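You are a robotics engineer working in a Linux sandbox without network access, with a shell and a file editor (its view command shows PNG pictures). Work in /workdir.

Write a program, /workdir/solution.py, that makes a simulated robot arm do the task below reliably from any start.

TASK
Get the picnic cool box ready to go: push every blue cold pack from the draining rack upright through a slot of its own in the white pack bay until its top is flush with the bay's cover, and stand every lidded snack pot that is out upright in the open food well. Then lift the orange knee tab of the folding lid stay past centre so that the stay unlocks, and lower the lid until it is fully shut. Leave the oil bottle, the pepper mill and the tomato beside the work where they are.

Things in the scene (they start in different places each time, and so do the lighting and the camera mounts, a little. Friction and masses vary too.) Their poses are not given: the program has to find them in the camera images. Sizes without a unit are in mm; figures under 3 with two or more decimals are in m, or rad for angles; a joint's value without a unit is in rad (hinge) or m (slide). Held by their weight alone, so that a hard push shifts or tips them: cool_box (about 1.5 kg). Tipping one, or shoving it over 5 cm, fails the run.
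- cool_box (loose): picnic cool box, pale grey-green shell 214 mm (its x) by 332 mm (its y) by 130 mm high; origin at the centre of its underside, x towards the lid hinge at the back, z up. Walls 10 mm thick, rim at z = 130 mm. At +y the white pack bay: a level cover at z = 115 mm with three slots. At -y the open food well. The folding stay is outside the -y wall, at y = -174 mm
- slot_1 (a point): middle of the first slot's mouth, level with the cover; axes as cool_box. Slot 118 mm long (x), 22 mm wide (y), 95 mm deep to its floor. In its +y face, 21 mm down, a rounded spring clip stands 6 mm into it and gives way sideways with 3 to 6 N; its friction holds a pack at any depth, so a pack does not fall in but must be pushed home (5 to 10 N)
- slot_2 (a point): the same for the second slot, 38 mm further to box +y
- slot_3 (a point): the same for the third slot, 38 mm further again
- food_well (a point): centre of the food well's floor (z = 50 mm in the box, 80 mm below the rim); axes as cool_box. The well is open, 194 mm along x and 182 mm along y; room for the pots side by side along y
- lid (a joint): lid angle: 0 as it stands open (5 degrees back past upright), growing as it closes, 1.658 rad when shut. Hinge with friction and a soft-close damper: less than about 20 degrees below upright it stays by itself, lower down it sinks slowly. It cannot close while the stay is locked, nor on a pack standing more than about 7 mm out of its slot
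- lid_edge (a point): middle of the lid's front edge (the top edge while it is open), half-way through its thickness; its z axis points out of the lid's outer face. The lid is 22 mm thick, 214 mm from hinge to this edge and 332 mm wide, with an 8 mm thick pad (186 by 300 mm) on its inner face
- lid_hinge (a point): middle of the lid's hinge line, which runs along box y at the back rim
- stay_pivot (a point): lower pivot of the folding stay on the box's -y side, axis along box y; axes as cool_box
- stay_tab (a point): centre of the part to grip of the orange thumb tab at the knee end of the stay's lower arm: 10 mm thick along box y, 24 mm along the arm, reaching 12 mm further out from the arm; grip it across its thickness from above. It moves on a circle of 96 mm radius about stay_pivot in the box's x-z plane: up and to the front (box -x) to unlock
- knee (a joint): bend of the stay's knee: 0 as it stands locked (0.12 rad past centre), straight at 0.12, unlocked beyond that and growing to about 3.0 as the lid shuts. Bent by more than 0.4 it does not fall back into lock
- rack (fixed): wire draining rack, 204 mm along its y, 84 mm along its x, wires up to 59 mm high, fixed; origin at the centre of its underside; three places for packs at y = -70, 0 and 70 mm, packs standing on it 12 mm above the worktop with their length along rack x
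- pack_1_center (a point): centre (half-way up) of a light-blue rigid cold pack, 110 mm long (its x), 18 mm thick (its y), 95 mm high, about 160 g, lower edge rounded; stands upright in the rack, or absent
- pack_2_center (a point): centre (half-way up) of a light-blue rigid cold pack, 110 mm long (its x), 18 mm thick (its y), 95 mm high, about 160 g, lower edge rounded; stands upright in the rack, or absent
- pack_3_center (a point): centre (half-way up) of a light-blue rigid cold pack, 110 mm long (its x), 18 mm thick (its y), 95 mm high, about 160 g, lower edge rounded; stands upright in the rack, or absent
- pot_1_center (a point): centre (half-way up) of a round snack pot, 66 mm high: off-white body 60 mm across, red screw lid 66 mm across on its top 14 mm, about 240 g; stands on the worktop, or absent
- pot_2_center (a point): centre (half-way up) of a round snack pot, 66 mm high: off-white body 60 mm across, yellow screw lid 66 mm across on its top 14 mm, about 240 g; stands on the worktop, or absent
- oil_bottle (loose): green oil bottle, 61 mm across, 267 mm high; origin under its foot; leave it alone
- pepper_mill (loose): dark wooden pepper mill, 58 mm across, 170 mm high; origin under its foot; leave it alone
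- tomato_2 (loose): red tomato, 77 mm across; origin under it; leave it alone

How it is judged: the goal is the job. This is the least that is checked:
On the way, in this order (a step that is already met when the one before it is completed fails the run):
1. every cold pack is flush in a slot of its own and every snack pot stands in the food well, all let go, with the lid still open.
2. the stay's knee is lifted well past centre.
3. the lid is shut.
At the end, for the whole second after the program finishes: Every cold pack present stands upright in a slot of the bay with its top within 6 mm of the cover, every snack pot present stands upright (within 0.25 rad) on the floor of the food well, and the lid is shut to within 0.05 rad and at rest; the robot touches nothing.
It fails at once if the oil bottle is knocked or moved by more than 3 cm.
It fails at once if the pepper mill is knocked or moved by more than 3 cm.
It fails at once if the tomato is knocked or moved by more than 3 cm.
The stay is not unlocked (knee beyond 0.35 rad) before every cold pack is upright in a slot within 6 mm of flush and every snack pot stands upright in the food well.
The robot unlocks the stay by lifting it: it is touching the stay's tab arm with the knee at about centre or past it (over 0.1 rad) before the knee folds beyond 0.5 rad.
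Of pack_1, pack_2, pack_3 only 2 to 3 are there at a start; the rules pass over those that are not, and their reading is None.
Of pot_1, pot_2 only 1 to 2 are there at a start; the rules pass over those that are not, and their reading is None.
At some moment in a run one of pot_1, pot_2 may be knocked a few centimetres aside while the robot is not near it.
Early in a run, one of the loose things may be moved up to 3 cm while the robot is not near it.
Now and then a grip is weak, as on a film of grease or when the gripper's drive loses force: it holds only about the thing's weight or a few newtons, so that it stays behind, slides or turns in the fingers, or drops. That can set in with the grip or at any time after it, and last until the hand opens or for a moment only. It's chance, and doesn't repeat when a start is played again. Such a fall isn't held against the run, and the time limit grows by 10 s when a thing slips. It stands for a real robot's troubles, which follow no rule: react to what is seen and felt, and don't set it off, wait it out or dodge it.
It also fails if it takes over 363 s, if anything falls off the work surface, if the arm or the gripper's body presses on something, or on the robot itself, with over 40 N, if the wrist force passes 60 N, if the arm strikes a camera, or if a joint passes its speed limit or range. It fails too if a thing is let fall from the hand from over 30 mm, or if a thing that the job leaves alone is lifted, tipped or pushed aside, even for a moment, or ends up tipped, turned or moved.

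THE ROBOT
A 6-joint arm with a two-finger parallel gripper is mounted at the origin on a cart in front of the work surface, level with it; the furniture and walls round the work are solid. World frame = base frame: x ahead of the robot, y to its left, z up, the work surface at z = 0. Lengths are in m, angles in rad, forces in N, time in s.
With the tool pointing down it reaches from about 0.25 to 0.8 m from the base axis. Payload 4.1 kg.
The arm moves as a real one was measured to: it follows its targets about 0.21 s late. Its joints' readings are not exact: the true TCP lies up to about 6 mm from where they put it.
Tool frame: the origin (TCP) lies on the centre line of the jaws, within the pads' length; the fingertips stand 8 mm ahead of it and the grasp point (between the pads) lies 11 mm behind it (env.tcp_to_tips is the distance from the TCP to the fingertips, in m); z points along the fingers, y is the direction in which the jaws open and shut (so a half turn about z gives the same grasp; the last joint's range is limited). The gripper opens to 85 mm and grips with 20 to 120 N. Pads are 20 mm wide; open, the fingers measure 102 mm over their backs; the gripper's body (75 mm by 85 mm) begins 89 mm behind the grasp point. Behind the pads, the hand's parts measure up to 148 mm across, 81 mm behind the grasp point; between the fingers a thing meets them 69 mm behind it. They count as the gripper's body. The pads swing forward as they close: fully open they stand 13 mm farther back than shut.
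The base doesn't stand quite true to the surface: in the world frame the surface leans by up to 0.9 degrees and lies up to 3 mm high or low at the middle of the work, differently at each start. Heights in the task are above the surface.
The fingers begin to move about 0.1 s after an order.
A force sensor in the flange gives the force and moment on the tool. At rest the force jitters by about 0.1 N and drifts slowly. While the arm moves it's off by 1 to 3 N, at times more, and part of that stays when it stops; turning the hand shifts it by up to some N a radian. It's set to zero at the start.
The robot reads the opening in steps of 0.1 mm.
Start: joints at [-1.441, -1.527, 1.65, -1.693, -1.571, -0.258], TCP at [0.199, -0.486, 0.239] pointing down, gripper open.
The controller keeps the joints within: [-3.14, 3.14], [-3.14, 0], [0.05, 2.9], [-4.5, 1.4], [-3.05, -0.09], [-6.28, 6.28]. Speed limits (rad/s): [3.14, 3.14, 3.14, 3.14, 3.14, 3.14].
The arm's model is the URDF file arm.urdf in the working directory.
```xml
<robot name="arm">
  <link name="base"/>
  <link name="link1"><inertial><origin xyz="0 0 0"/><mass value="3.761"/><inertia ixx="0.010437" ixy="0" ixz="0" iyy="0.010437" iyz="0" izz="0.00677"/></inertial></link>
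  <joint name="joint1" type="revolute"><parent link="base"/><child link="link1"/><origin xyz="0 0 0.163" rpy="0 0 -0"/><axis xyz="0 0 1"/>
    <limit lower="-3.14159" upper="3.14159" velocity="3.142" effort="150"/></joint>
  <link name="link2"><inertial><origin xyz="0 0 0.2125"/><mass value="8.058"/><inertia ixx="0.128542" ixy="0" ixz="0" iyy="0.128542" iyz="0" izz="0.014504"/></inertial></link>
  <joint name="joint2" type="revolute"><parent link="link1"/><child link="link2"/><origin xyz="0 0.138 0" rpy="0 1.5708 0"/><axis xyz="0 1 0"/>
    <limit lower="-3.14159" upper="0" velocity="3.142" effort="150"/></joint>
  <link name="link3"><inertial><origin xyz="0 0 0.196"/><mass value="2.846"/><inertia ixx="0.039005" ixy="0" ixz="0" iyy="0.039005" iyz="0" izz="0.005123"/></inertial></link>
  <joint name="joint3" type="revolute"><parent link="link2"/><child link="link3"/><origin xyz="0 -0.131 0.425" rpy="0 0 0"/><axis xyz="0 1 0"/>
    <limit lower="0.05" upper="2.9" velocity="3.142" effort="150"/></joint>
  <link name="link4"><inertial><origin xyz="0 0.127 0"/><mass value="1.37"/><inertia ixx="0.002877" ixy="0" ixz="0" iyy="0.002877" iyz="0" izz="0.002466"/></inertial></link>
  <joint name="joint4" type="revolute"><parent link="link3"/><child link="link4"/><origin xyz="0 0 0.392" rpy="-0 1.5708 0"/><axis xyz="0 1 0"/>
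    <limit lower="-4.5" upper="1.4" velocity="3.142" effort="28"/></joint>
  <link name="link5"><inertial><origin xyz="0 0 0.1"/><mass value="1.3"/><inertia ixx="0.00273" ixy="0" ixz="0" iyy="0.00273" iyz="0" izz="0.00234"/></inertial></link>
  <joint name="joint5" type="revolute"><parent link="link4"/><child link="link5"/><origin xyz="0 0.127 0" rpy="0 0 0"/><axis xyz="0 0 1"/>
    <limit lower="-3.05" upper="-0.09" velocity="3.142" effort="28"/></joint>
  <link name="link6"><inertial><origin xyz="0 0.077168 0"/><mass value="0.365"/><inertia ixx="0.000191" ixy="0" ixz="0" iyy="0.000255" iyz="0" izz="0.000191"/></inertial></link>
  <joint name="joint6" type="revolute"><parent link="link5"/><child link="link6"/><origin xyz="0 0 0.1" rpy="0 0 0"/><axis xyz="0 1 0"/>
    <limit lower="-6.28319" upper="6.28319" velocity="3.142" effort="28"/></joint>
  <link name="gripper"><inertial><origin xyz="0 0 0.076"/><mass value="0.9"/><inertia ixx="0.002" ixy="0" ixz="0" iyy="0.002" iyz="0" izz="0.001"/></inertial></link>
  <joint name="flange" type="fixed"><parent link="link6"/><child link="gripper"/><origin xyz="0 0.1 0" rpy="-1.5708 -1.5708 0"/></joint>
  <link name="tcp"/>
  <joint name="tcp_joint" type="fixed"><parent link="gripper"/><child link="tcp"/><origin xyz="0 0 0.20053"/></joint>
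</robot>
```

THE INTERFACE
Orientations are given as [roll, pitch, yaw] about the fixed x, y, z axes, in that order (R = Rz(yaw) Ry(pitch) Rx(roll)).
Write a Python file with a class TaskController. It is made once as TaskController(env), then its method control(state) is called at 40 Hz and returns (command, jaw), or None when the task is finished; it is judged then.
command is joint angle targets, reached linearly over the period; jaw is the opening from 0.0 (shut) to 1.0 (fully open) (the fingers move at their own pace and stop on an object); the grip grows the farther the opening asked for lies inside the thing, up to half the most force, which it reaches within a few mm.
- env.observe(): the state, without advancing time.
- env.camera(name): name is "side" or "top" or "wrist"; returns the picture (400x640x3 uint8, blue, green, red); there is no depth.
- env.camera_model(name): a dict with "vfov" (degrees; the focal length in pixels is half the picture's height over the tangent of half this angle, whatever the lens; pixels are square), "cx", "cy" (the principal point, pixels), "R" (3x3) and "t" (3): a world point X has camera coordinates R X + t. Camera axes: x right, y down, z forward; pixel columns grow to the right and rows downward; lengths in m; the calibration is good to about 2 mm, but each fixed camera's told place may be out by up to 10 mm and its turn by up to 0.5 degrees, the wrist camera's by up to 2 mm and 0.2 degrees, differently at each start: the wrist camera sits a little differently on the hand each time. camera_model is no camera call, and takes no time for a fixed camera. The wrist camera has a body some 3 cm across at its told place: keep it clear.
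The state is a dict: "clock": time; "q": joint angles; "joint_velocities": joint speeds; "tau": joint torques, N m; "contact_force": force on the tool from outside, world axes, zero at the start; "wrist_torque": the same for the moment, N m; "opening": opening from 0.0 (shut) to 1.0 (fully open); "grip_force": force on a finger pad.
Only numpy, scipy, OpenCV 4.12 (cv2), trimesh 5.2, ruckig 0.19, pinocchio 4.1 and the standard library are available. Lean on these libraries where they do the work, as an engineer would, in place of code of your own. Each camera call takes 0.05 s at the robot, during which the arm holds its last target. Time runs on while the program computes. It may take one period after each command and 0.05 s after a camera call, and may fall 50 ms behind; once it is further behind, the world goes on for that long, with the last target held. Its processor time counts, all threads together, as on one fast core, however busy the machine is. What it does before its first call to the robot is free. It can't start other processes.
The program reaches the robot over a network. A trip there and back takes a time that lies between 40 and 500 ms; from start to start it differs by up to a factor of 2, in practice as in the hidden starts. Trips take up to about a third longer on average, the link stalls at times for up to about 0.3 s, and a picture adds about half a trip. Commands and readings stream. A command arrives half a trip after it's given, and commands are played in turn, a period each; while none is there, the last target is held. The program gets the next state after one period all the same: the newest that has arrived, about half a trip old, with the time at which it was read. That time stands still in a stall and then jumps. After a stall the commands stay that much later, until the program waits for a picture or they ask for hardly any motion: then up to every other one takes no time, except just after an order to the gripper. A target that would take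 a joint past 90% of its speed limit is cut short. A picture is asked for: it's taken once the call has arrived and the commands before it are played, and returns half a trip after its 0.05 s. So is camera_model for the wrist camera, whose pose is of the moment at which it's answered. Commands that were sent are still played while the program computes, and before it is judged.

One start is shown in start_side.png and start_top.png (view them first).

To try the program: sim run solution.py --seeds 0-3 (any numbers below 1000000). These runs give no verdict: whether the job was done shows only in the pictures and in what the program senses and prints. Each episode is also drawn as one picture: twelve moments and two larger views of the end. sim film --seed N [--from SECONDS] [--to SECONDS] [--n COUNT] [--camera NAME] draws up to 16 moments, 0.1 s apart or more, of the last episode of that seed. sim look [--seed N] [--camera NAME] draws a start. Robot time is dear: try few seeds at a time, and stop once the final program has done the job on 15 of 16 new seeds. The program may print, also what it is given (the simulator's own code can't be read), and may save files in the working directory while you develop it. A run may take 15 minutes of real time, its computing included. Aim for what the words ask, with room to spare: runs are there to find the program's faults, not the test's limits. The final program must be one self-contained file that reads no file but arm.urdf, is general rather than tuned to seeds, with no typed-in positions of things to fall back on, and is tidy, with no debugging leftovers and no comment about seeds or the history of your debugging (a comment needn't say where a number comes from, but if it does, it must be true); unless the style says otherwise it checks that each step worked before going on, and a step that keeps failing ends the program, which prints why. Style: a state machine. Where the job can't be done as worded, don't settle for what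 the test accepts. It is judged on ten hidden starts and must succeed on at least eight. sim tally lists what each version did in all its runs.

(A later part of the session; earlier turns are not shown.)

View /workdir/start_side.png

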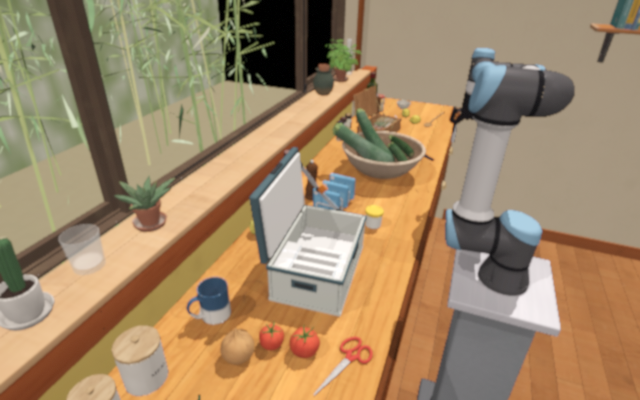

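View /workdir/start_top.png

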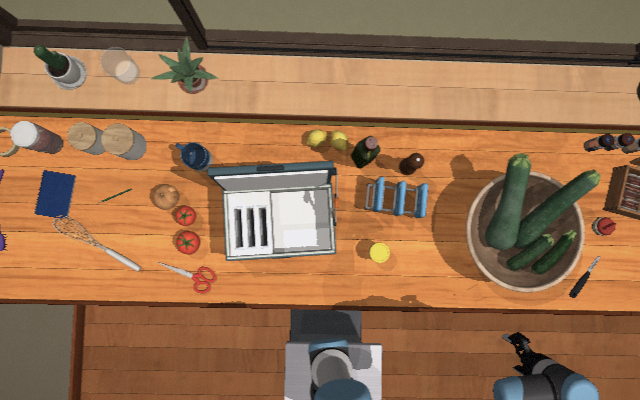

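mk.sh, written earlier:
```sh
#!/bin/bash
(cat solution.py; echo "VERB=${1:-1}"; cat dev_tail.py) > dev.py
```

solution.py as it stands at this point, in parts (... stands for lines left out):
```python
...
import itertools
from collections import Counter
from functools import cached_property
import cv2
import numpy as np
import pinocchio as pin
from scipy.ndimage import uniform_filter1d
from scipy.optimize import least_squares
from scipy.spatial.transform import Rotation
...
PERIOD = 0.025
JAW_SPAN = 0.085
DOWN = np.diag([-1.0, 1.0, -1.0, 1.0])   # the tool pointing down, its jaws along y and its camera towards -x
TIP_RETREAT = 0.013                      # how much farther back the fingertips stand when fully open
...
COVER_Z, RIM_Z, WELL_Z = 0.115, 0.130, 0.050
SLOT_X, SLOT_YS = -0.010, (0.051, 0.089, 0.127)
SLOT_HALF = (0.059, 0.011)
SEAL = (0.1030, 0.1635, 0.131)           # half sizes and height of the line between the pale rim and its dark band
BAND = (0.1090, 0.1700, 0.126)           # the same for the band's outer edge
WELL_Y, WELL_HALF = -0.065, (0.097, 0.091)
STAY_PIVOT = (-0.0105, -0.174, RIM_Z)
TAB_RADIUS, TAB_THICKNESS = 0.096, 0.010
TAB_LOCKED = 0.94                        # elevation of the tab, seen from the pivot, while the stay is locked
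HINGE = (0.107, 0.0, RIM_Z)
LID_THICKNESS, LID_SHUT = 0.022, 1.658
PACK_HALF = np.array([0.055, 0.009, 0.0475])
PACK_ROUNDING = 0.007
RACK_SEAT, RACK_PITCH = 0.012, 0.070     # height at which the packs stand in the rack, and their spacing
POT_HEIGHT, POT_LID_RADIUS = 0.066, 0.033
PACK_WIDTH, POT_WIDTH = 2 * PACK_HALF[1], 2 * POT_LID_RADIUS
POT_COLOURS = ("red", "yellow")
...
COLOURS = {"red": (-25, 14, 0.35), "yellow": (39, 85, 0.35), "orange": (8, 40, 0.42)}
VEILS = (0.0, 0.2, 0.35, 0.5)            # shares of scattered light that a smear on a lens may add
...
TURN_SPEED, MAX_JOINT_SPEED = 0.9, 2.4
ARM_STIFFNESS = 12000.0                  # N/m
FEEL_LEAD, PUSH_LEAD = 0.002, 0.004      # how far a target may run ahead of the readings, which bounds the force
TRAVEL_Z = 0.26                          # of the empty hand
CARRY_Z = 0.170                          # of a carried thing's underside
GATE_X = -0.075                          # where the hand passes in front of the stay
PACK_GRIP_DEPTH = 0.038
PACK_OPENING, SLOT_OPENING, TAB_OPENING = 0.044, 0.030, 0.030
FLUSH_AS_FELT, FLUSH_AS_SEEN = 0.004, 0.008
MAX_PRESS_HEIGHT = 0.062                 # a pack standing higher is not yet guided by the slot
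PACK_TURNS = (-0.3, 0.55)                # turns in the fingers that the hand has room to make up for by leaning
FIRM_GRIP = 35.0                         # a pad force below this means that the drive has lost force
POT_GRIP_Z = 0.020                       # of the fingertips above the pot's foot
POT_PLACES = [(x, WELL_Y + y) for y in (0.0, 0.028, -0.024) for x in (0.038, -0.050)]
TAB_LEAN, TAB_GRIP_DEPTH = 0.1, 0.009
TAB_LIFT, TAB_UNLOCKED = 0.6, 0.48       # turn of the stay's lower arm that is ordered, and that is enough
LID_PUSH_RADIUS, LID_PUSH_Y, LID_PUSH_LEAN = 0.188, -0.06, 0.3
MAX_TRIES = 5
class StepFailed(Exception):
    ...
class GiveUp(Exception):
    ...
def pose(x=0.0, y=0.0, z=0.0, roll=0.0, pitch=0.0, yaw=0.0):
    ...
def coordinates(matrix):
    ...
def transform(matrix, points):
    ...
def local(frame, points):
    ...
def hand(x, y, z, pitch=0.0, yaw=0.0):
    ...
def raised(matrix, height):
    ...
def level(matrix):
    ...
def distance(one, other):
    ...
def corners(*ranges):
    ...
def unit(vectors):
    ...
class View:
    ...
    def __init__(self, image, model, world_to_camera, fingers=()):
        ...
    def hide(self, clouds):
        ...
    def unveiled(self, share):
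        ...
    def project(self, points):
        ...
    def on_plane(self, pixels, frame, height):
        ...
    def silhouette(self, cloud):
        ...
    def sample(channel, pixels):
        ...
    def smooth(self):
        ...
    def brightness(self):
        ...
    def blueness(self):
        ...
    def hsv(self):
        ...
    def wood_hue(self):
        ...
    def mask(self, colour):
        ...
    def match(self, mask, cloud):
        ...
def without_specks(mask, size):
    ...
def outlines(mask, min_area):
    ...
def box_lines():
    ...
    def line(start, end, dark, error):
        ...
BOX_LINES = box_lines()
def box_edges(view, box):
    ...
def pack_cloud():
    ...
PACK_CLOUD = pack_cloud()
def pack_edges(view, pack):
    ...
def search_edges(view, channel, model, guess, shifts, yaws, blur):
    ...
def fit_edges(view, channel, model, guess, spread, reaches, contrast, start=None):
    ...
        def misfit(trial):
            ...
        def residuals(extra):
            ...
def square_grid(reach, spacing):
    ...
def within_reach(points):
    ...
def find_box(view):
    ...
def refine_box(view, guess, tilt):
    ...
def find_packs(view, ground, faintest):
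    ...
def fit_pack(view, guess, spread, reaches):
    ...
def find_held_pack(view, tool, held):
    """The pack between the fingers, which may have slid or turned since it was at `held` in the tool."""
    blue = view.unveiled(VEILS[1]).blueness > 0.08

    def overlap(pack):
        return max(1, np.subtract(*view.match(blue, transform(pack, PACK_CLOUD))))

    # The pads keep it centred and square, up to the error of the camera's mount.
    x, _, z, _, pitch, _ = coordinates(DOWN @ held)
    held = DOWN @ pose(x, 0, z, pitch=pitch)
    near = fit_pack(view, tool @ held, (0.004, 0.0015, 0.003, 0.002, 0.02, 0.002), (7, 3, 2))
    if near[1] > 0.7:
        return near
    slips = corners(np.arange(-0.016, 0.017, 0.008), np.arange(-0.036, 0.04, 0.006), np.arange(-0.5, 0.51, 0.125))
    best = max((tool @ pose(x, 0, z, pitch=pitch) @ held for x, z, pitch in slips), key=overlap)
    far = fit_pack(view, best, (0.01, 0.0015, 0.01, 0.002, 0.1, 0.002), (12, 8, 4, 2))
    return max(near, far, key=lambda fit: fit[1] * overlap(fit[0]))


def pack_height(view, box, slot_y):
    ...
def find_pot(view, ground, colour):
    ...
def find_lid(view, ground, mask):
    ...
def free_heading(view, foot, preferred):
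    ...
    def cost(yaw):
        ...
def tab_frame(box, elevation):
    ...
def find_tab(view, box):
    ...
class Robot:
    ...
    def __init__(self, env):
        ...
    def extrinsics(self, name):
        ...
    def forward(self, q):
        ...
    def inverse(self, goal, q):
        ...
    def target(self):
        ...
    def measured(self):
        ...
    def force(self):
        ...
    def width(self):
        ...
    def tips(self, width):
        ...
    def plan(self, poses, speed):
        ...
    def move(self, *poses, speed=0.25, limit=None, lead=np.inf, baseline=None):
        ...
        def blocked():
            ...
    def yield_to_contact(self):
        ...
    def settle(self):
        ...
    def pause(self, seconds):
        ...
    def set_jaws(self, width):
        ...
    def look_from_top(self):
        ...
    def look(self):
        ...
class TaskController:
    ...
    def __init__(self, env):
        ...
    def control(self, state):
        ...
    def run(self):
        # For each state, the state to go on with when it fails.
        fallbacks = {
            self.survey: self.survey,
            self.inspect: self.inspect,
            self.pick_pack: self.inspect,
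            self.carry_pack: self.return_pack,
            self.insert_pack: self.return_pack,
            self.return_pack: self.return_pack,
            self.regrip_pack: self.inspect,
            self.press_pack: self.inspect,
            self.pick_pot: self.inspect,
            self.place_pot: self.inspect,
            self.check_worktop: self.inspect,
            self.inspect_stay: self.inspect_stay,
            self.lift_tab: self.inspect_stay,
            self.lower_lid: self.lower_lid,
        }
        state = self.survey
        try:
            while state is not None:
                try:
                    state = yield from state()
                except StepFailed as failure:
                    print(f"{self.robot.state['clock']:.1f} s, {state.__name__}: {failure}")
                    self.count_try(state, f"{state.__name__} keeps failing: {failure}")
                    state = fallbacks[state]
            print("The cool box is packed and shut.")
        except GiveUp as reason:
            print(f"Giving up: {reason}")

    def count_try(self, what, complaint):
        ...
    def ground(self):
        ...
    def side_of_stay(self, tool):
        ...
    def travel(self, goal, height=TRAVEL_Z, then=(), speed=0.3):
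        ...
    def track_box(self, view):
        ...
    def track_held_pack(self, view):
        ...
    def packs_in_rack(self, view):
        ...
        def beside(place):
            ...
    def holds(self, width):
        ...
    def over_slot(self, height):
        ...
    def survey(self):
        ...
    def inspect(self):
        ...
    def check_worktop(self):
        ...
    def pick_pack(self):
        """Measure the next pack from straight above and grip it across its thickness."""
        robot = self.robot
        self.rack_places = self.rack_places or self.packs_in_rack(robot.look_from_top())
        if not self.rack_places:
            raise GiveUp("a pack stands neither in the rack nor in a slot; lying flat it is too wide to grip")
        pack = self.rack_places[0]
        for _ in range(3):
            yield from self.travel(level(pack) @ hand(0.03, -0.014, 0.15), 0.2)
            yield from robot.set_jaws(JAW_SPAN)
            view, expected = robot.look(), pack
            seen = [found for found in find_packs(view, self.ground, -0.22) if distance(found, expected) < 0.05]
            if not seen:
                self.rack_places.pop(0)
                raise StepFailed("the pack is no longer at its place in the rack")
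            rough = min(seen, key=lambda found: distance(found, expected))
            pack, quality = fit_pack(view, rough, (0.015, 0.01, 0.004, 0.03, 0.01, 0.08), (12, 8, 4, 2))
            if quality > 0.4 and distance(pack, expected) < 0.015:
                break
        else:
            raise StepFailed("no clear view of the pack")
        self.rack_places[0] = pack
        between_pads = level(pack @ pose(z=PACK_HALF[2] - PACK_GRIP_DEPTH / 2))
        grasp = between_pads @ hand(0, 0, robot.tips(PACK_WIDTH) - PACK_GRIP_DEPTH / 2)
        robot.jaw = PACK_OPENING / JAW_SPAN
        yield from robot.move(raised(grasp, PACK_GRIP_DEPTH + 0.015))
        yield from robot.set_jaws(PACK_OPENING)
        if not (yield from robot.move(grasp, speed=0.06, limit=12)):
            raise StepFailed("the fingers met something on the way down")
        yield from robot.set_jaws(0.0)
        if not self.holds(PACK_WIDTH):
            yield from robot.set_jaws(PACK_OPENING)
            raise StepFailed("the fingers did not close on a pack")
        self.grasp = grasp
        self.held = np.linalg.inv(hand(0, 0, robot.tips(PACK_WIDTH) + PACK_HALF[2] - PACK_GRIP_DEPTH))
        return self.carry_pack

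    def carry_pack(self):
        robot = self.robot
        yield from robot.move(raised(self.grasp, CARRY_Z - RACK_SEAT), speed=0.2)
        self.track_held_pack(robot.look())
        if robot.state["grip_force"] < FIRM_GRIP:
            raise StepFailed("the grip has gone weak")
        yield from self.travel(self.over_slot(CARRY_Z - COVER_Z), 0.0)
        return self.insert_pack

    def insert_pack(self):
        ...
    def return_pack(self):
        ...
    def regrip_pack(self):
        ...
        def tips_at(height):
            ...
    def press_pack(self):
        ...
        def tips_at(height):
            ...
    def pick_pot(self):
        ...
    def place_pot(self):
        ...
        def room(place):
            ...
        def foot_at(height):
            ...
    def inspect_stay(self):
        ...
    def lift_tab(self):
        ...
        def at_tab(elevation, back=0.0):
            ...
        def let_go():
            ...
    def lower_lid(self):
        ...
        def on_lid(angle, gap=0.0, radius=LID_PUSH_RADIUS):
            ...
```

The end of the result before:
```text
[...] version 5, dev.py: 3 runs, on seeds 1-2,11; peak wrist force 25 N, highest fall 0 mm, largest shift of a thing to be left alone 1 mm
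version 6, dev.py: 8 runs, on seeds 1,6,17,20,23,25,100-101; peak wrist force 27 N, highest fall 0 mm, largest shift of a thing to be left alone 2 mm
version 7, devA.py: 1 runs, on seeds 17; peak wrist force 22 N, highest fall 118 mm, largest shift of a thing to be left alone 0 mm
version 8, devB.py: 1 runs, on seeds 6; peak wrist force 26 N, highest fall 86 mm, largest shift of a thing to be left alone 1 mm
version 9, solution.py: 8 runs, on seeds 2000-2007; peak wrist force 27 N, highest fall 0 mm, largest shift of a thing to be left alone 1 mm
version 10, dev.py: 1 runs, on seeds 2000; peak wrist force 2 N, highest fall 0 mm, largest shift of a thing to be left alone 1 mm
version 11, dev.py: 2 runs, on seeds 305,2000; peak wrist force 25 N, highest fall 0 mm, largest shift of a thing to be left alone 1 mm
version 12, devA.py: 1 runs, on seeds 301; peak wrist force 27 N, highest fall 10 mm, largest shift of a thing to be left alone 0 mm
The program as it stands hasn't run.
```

```bash
cd /workdir && cat sh.py | head -40; cat > t16.py <<'E'
from sh import *
import solution as so,time
S=pickle.load(open('d/r_87201.pkl','rb'))['shots']
held=np.linalg.inv(hand(0,0,.0077+.0475-.038))
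for i,s in enumerate(S):
    if s['who'] in('carry_pack','insert_pack') and s['fits']:
        inner=s['width']/2;tip=.0078;H=[transform(s['tool'],p) for p in [corners((-0.0115, 0.0115), (inner - 0.0015, inner + 0.010), (tip + 0.001, tip - 0.070)),corners((-0.016, 0.016), (inner + 0.004, inner + 0.018), (tip - 0.050, tip - 0.080)),corners((-0.021, 0.021), (0, 0.080), (tip - 0.085, tip - 0.110))]]
        if s['who']=='carry_pack': h=held
        v=mk(s);v.hide(H);t=time.time();P,q=find_held_pack(v,s['tool'],h);h=np.linalg.inv(s['tool'])@P
        print(i,s['who'],round(s['t'],1),coordinates(DOWN@h).round(4),round(q,2),round(time.time()-t,2),[round(f[2],2) if len(f)>2 else None for f in s['fits']])
E
python t16.py; sed -i 's/if near\[1\] > 0.7:/if near[1] > 0.9:/' solution.py; ./mk.sh 0; echo; python t16.py; python t13.py 0 | tail -8; python t13.py 0.4 | tail -12
```

```text
import sys,pickle
from solution import *
import solution
np.set_printoptions(precision=4,suppress=True,linewidth=200)
def mk(s):
    v=View(s['im'],dict(vfov=np.degrees(2*np.arctan(200/s['focal'])),cx=s['pr'][0],cy=s['pr'][1]),s['W']);v.clear=s['clear'].copy();return v
def draw(s,k,fits=None):
    v=mk(s);o=cv2.resize(s['im'],None,fx=k,fy=k,interpolation=cv2.INTER_CUBIC)
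    cs,_=cv2.findContours(cv2.resize(s['clear'],None,fx=k,fy=k),cv2.RETR_LIST,cv2.CHAIN_APPROX_NONE);cv2.drawContours(o,cs,-1,(255,0,255),1)
    for n,T,q in (s['fits'] if fits is None else fits):
        p=getattr(solution,n)(v,T)[0]
        for u in v.project(transform(T,p)): cv2.circle(o,tuple(np.rint((u+.5)*k-.5).astype(int)),0 if k<1.4 else 1,(0,255,0) if n[0]=='b' else (0,0,255),-1)
    return o
def tile(I,n,name='m.png'):
    while len(I)%n: I.append(I[0]*0)
    cv2.imwrite(name,np.vstack([np.hstack(I[k:k+n]) for k in range(0,len(I),n)]))
if __name__=='__main__':
    S=pickle.load(open(sys.argv[1],'rb'))['shots'];idx=[int(a) for a in sys.argv[2:]] or range(len(S))
    k,n=(2.5,1) if len(idx)==1 else (1.5,2) if len(idx)<=6 else (1,3)
    I=[]
    for i in idx:
        o=draw(S[i],k);cv2.putText(o,f"{i} {S[i]['who']} {S[i]['t']:.0f}",(5,20),0,.7,(0,255,0),2);I.append(o)
    tile(I,n)
3 carry_pack 15.3 [ 0.0006 -0.0001 -0.0177 -0.0003  0.0119  0.0011] 0.84 0.05 [np.float64(0.84)]
4 insert_pack 18.6 [ 0.0007 -0.0001 -0.0182 -0.0001  0.0128  0.0012] 0.88 0.03 [np.float64(0.92), np.float64(0.9), np.float64(0.91)]
5 insert_pack 20.7 [ 0.0009 -0.0003 -0.0187 -0.0003  0.0144  0.001 ] 0.79 0.03 [np.float64(0.79), np.float64(0.84), np.float64(0.84)]
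10 carry_pack 66.7 [-0.0014  0.0009 -0.0209 -0.001  -0.0111 -0.0007] 0.74 0.03 [np.float64(0.75)]
11 insert_pack 70.0 [-0.0011  0.0003 -0.024  -0.0009 -0.0064  0.0006] 0.74 0.03 [np.float64(0.72), np.float64(0.89), np.float64(0.89)]
12 insert_pack 72.4 [-0.001   0.0002 -0.0265 -0.0007 -0.0165 -0.0005] 0.74 0.03 [np.float64(0.71), np.float64(0.89), np.float64(0.89)]
17 carry_pack 120.5 [-0.0002  0.0002 -0.0148  0.0006  0.017   0.001 ] 0.83 0.03 [np.float64(0.84)]
18 insert_pack 123.8 [ 0.      0.0003 -0.0145  0.0002  0.0147  0.0016] 0.94 0.03 [np.float64(0.95), np.float64(0.94)]
19 insert_pack 125.6 [-0.0001  0.0003 -0.014   0.0002  0.0134  0.0016] 0.95 0.03 [np.float64(0.95), np.float64(0.95)]

3 carry_pack 15.3 [ 0.0006 -0.0001 -0.0177 -0.0003  0.0119  0.0011] 0.84 0.24 [np.float64(0.84)]
4 insert_pack 18.6 [ 0.0007 -0.0001 -0.0182 -0.0001  0.0128  0.0012] 0.88 0.24 [np.float64(0.92), np.float64(0.9), np.float64(0.91)]
5 insert_pack 20.7 [ 0.0009 -0.0003 -0.0187 -0.0003  0.0144  0.001 ] 0.79 0.24 [np.float64(0.79), np.float64(0.84), np.float64(0.84)]
10 carry_pack 66.7 [ 0.0043  0.0007 -0.0173  0.0002 -0.2116  0.001 ] 0.78 0.23 [np.float64(0.75)]
11 insert_pack 70.0 [ 0.0048  0.0004 -0.0212 -0.0014 -0.2104  0.0015] 0.78 0.24 [np.float64(0.72), np.float64(0.89), np.float64(0.89)]
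12 insert_pack 72.4 [ 0.0047  0.0002 -0.022  -0.0004 -0.204   0.0015] 0.74 0.23 [np.float64(0.71), np.float64(0.89), np.float64(0.89)]
17 carry_pack 120.5 [-0.0002  0.0002 -0.0148  0.0006  0.017   0.001 ] 0.83 0.24 [np.float64(0.84)]
18 insert_pack 123.8 [ 0.      0.0003 -0.0145  0.0002  0.0147  0.0016] 0.94 0.03 [np.float64(0.95), np.float64(0.94)]
19 insert_pack 125.6 [-0.0001  0.0003 -0.014   0.0002  0.0134  0.0016] 0.95 0.03 [np.float64(0.95), np.float64(0.95)]
height d/r_87201.pkl 21 0.051 0.0 None
height d/r_87201.pkl 21 0.089 0.0 None
height d/r_87201.pkl 24 0.051 0.0 None
height d/r_87201.pkl 24 0.089 0.0 None
nopot d/r_87201.pkl 26 red [ 0.4522 -0.3079 -0.0004]
height d/r_87201.pkl 27 0.051 0.0 None
height d/r_87201.pkl 27 0.089 0.0 None
0.0 {'pot_top': '37/37', 'nopot': '29/32', 'packs_top': '11/11', 'height': '229/243', 'pick': '38/38', 'held': '70/78', 'box': '52/52', 'well': '94/94', 'pot': '14/14', 'tab': '23/23'}
height d/r_87201.pkl 15 0.089 0.0 None
held d/r_87201.pkl 17 carry_pack [-0.0078  0.0002  0.0008  0.0007  0.0186  0.0002] 0.8181818181818182
height d/r_87201.pkl 20 0.051 0.04074477248634402 0.023505993301802364
height d/r_87201.pkl 20 0.089 0.0 None
height d/r_87201.pkl 21 0.051 0.0 None
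height d/r_87201.pkl 21 0.089 0.0 None
height d/r_87201.pkl 24 0.051 0.0 None
height d/r_87201.pkl 24 0.089 0.0 None
nopot d/r_87201.pkl 26 red [ 0.4521 -0.3079 -0.0004]
height d/r_87201.pkl 27 0.051 0.0 None
height d/r_87201.pkl 27 0.089 0.0 None
0.4 {'pot_top': '35/37', 'nopot': '30/32', 'packs_top': '11/11', 'height': '231/243', 'pick': '35/38', 'held': '66/78', 'box': '52/52', 'well': '94/94', 'pot': '13/14', 'tab': '23/23'}
```

```bash
cd /workdir && python t13.py 0 | grep -E '^(held|nopot)'; ls d/r_*.pkl
```

```text
nopot d/r_46298.pkl 24 yellow [ 0.451  -0.2995  0.0069]
held d/r_74618.pkl 4 carry_pack [ 0.0066  0.0003  0.0071 -0.0001 -0.1348 -0.    ] 0.5454545454545454
held d/r_74618.pkl 5 insert_pack [-0.0031 -0.0002 -0.0032 -0.001   0.084   0.0005] 0.8144329896907216
held d/r_74618.pkl 11 carry_pack [-0.0023  0.0011  0.0117 -0.0002 -0.0655 -0.0003] 0.6236559139784946
held d/r_74618.pkl 12 insert_pack [-0.0033 -0.     -0.0026 -0.0009  0.0867  0.0006] 0.7938144329896907
nopot d/r_74618.pkl 17 red [ 0.4919 -0.172   0.0034]
held d/r_87201.pkl 10 carry_pack [-0.0046  0.      0.0031  0.0002 -0.0822 -0.0001] 0.8043478260869565
held d/r_87201.pkl 11 insert_pack [ 0.0076 -0.0004 -0.0042  0.0015 -0.2206  0.0004] 0.75
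held d/r_87201.pkl 12 insert_pack [-0.0104  0.0001  0.0045  0.0002 -0.0755  0.0012] 0.7934782608695652
held d/r_87201.pkl 17 carry_pack [-0.0077  0.0001  0.0004  0.0005  0.0195  0.0003] 0.8383838383838383
nopot d/r_87201.pkl 26 red [ 0.4522 -0.3079 -0.0004]
d/r_28467.pkl
d/r_32303.pkl
d/r_37772.pkl
d/r_43590.pkl
d/r_46298.pkl
d/r_51655.pkl
d/r_53275.pkl
d/r_71809.pkl
d/r_74618.pkl
d/r_83281.pkl
d/r_87201.pkl
d/r_91645.pkl
```

```bash
cd /workdir && cat > t17.py <<'E'
from sh import *
import old2
held=np.linalg.inv(hand(0,0,.0077+.0475-.038))
I=[]
for f,idx in (('74618',(4,5,11,12)),('87201',(10,11))):
  S=pickle.load(open(f'd/r_{f}.pkl','rb'))['shots']
  for i in idx:
    s=S[i]
    inner=s['width']/2;tip=.0078;H=[transform(s['tool'],p) for p in [corners((-0.0115, 0.0115), (inner - 0.0015, inner + 0.010), (tip + 0.001, tip - 0.070)),corners((-0.016, 0.016), (inner + 0.004, inner + 0.018), (tip - 0.050, tip - 0.080)),corners((-0.021, 0.021), (0, 0.080), (tip - 0.085, tip - 0.110))]]
    v=mk(s);v.hide(H);P,q=find_held_pack(v,s['tool'],held)
    print(f,i,coordinates(DOWN@np.linalg.inv(s['tool'])@P),q,[ (coordinates(DOWN@np.linalg.inv(s['tool'])@x[1])[[0,2,4]],round(x[2],2)) for x in s['fits'] if x[0][0]=='p'])
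    I.append(draw(s,1.5,[('pack_edges',P,q)]))
tile(I,2)
E
python t17.py
```

View /workdir/m.png

```text
74618 4 [ 0.0058 -0.0004 -0.0166 -0.0003 -0.0901  0.0007] 0.5888888888888889 [(array([ 0.0011, -0.0196,  0.0074]), np.float64(0.81))]
74618 5 [ 0.0012 -0.0004 -0.0196 -0.001   0.0071  0.001 ] 0.7938144329896907 [(array([ 0.0012, -0.0197,  0.0126]), np.float64(0.84))]
74618 11 [ 0.0043 -0.0003 -0.0168 -0.0003 -0.0645  0.0006] 0.5957446808510638 [(array([ 0.001 , -0.0192,  0.0073]), np.float64(0.73))]
74618 12 [ 0.0011 -0.0004 -0.0194 -0.001   0.0083  0.0012] 0.8247422680412371 [(array([ 0.0013, -0.0198,  0.0119]), np.float64(0.82))]
87201 10 [ 0.0043  0.0007 -0.0173  0.0002 -0.2116  0.001 ] 0.782608695652174 [(array([-0.0016, -0.0211, -0.0127]), np.float64(0.75))]
87201 11 [ 0.0053  0.0001 -0.0264 -0.0002 -0.2101  0.0014] 0.75 [(array([-0.001 , -0.0241, -0.0066]), np.float64(0.72))]
```

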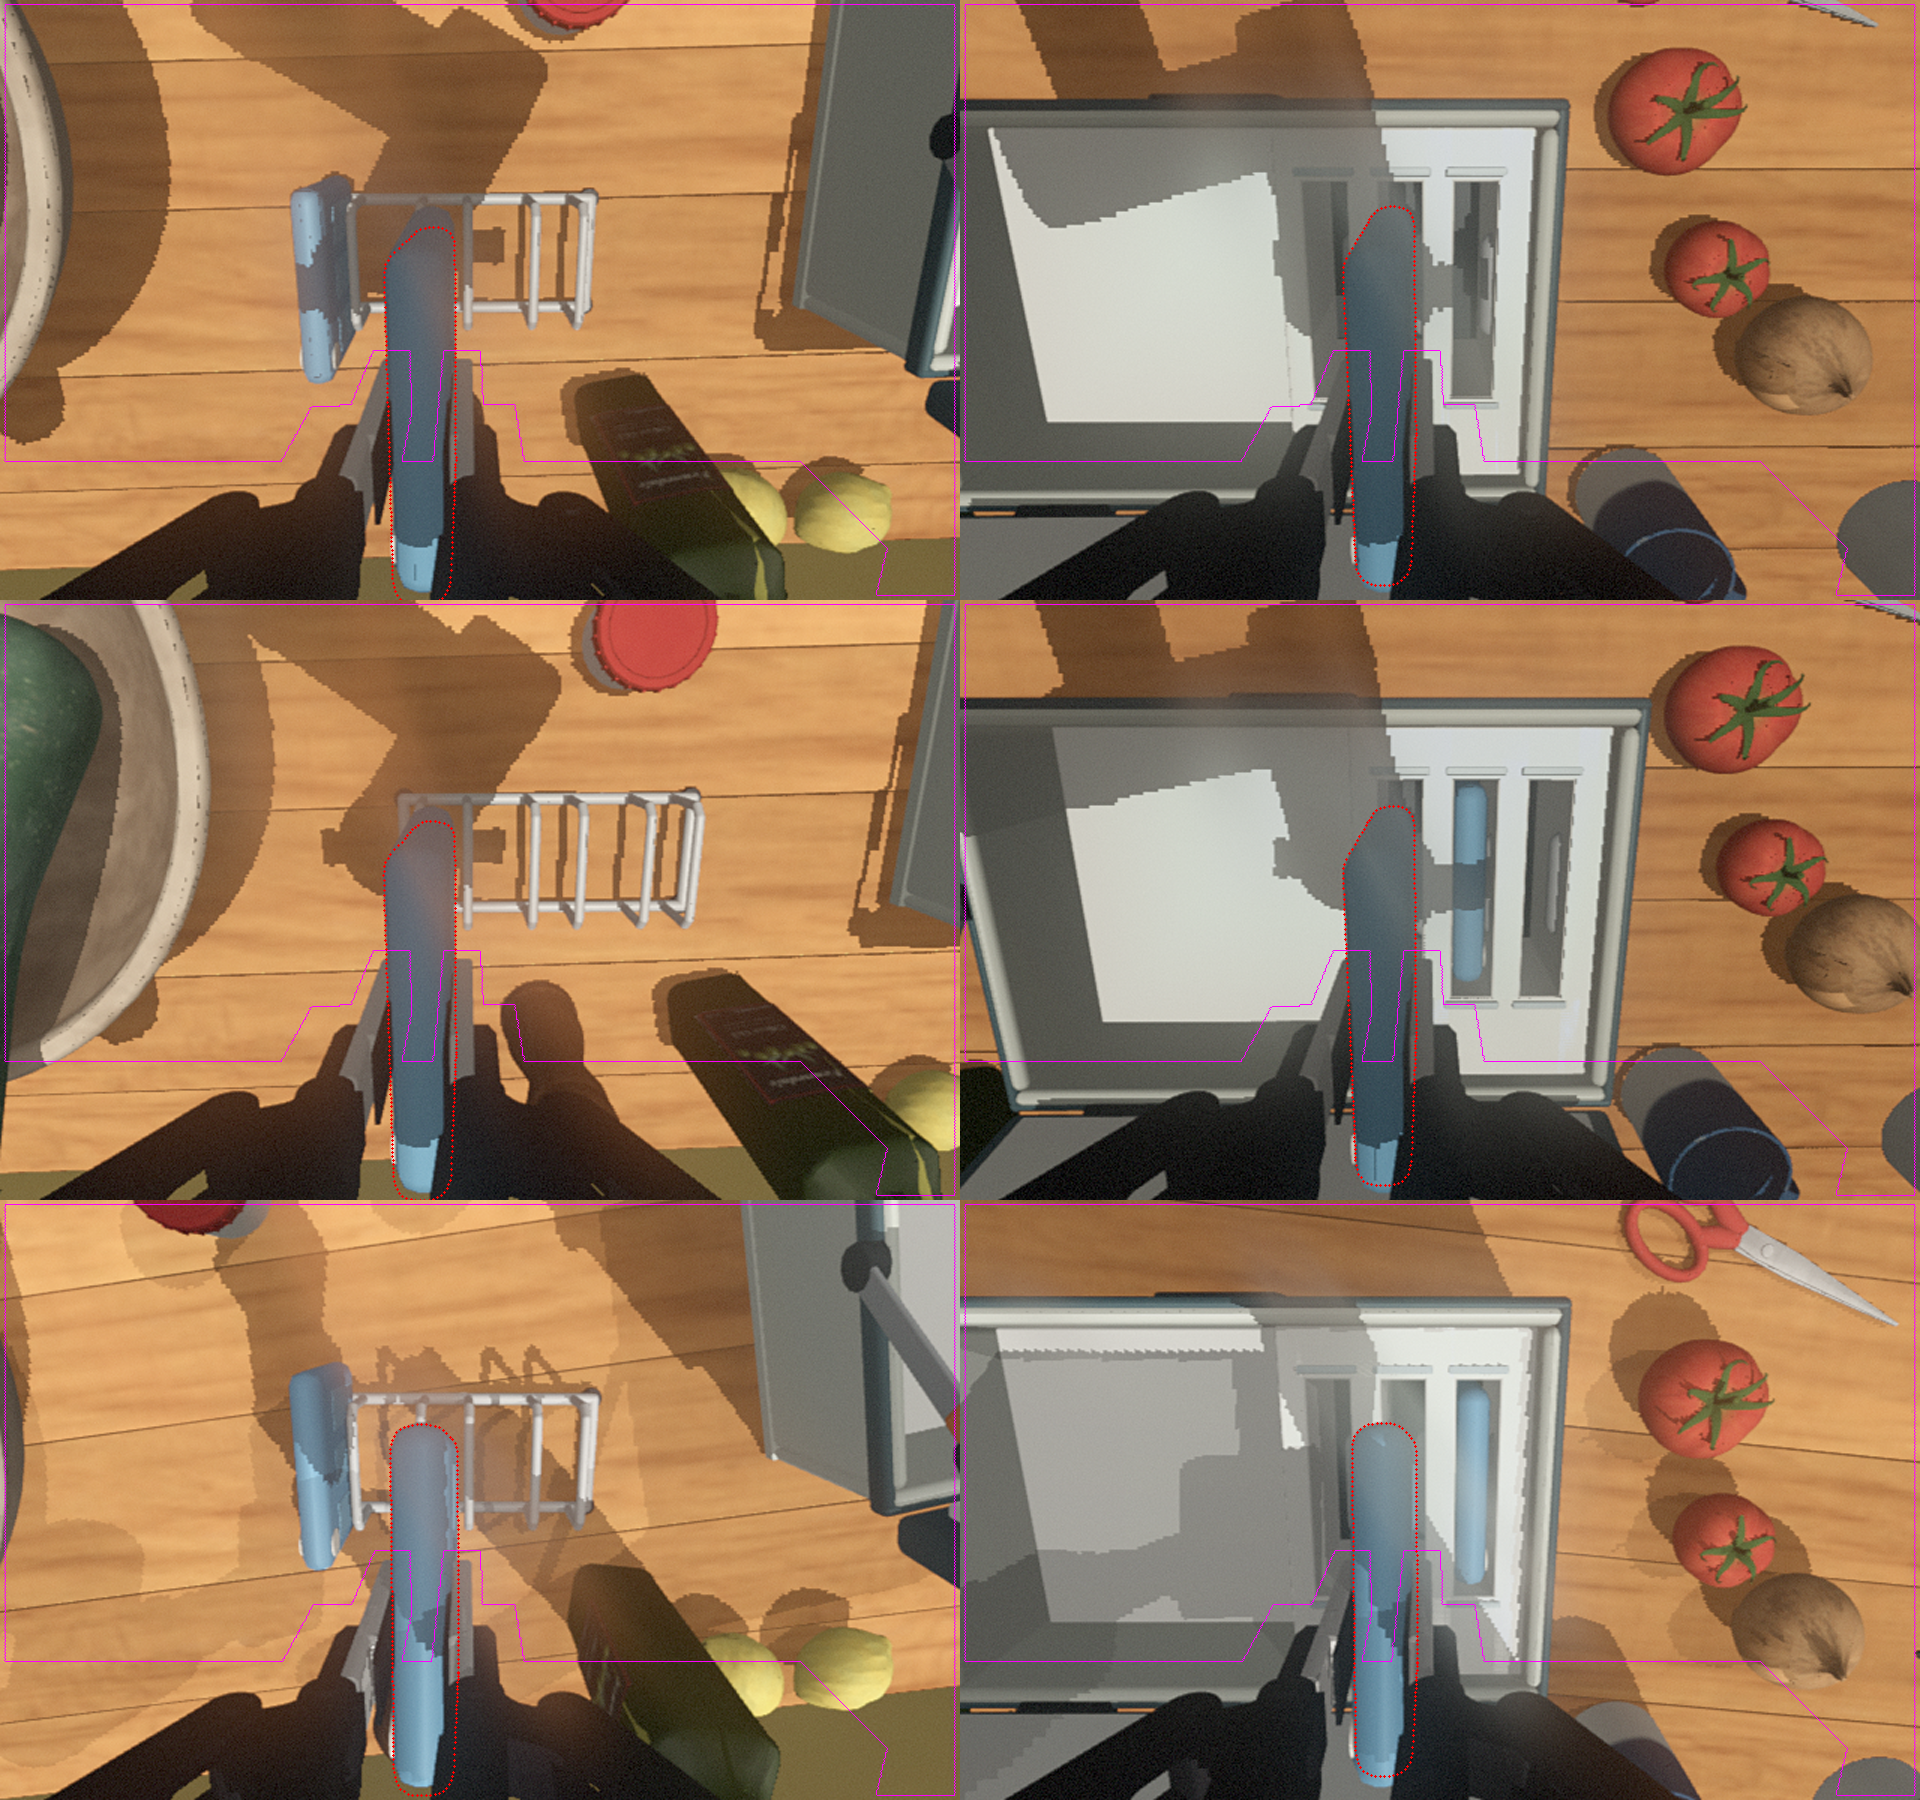

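```bash
cd /workdir && python - <<'E'
s=open('solution.py').read()
a="""    return max(near, far, key=lambda fit: fit[1] * overlap(fit[0]))
"""
b="""    if near[1] > max(0.7, far[1]):
        return near
"""+a
assert s.count(a)==1
open('solution.py','w').write(s.replace(a,b))
E
./mk.sh 0; python t17.py; python t16.py;  python t13.py 0.4 | grep -E '^(held|0.4)'
```

```text
74618 4 [ 0.0012 -0.0004 -0.0196 -0.0011  0.0074  0.0007] 0.8041237113402062 [(array([ 0.0011, -0.0196,  0.0074]), np.float64(0.81))]
74618 5 [ 0.0012 -0.0004 -0.0196 -0.001   0.0071  0.001 ] 0.7938144329896907 [(array([ 0.0012, -0.0197,  0.0126]), np.float64(0.84))]
74618 11 [ 0.001  -0.0004 -0.019  -0.0009  0.0067  0.0007] 0.7319587628865979 [(array([ 0.001 , -0.0192,  0.0073]), np.float64(0.73))]
74618 12 [ 0.0011 -0.0004 -0.0194 -0.001   0.0083  0.0012] 0.8247422680412371 [(array([ 0.0013, -0.0198,  0.0119]), np.float64(0.82))]
87201 10 [ 0.0043  0.0007 -0.0173  0.0002 -0.2116  0.001 ] 0.782608695652174 [(array([-0.0016, -0.0211, -0.0127]), np.float64(0.75))]
87201 11 [ 0.0053  0.0001 -0.0264 -0.0002 -0.2101  0.0014] 0.75 [(array([-0.001 , -0.0241, -0.0066]), np.float64(0.72))]
3 carry_pack 15.3 [ 0.0006 -0.0001 -0.0177 -0.0003  0.0119  0.0011] 0.84 0.33 [np.float64(0.84)]
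4 insert_pack 18.6 [ 0.0007 -0.0001 -0.0182 -0.0001  0.0128  0.0012] 0.88 0.26 [np.float64(0.92), np.float64(0.9), np.float64(0.91)]
5 insert_pack 20.7 [ 0.0009 -0.0003 -0.0187 -0.0003  0.0144  0.001 ] 0.79 0.25 [np.float64(0.79), np.float64(0.84), np.float64(0.84)]
10 carry_pack 66.7 [ 0.0043  0.0007 -0.0173  0.0002 -0.2116  0.001 ] 0.78 0.24 [np.float64(0.75)]
11 insert_pack 70.0 [ 0.0048  0.0004 -0.0212 -0.0014 -0.2104  0.0015] 0.78 0.25 [np.float64(0.72), np.float64(0.89), np.float64(0.89)]
12 insert_pack 72.4 [ 0.0047  0.0002 -0.022  -0.0004 -0.204   0.0015] 0.74 0.25 [np.float64(0.71), np.float64(0.89), np.float64(0.89)]
17 carry_pack 120.5 [-0.0002  0.0002 -0.0148  0.0006  0.017   0.001 ] 0.83 0.24 [np.float64(0.84)]
18 insert_pack 123.8 [ 0.      0.0003 -0.0145  0.0002  0.0147  0.0016] 0.94 0.03 [np.float64(0.95), np.float64(0.94)]
19 insert_pack 125.6 [-0.0001  0.0003 -0.014   0.0002  0.0134  0.0016] 0.95 0.03 [np.float64(0.95), np.float64(0.95)]
held d/r_46298.pkl 8 insert_pack [-0.0007  0.0004  0.0054 -0.0022 -0.0173 -0.0008] 0.8279569892473119
held d/r_74618.pkl 5 insert_pack [ 0.0079 -0.0001  0.0017  0.     -0.0673  0.0005] 0.5
held d/r_74618.pkl 6 insert_pack [ 0.0154  0.      0.0058  0.     -0.1355 -0.    ] 0.5064935064935064
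held d/r_74618.pkl 11 carry_pack [-0.0051  0.0011  0.0092 -0.0007  0.0073 -0.0001] 0.6804123711340206
held d/r_74618.pkl 12 insert_pack [-0.0034  0.     -0.002  -0.0007  0.0885  0.0003] 0.6632653061224489
held d/r_74618.pkl 13 insert_pack [-0.0004  0.      0.0001 -0.0005  0.0117  0.0002] 0.5773195876288659
held d/r_87201.pkl 10 carry_pack [-0.0114  0.0002 -0.0004 -0.0013  0.1279 -0.0016] 0.75
held d/r_87201.pkl 11 insert_pack [ 0.012  -0.0004 -0.0033  0.0011 -0.1947  0.0002] 0.6352941176470588
held d/r_87201.pkl 17 carry_pack [-0.0078  0.0002  0.0008  0.0007  0.0186  0.0002] 0.8181818181818182
0.4 {'pot_top': '35/37', 'nopot': '30/32', 'packs_top': '11/11', 'height': '231/243', 'pick': '35/38', 'held': '69/78', 'box': '52/52', 'well': '94/94', 'pot': '13/14', 'tab': '23/23'}
```

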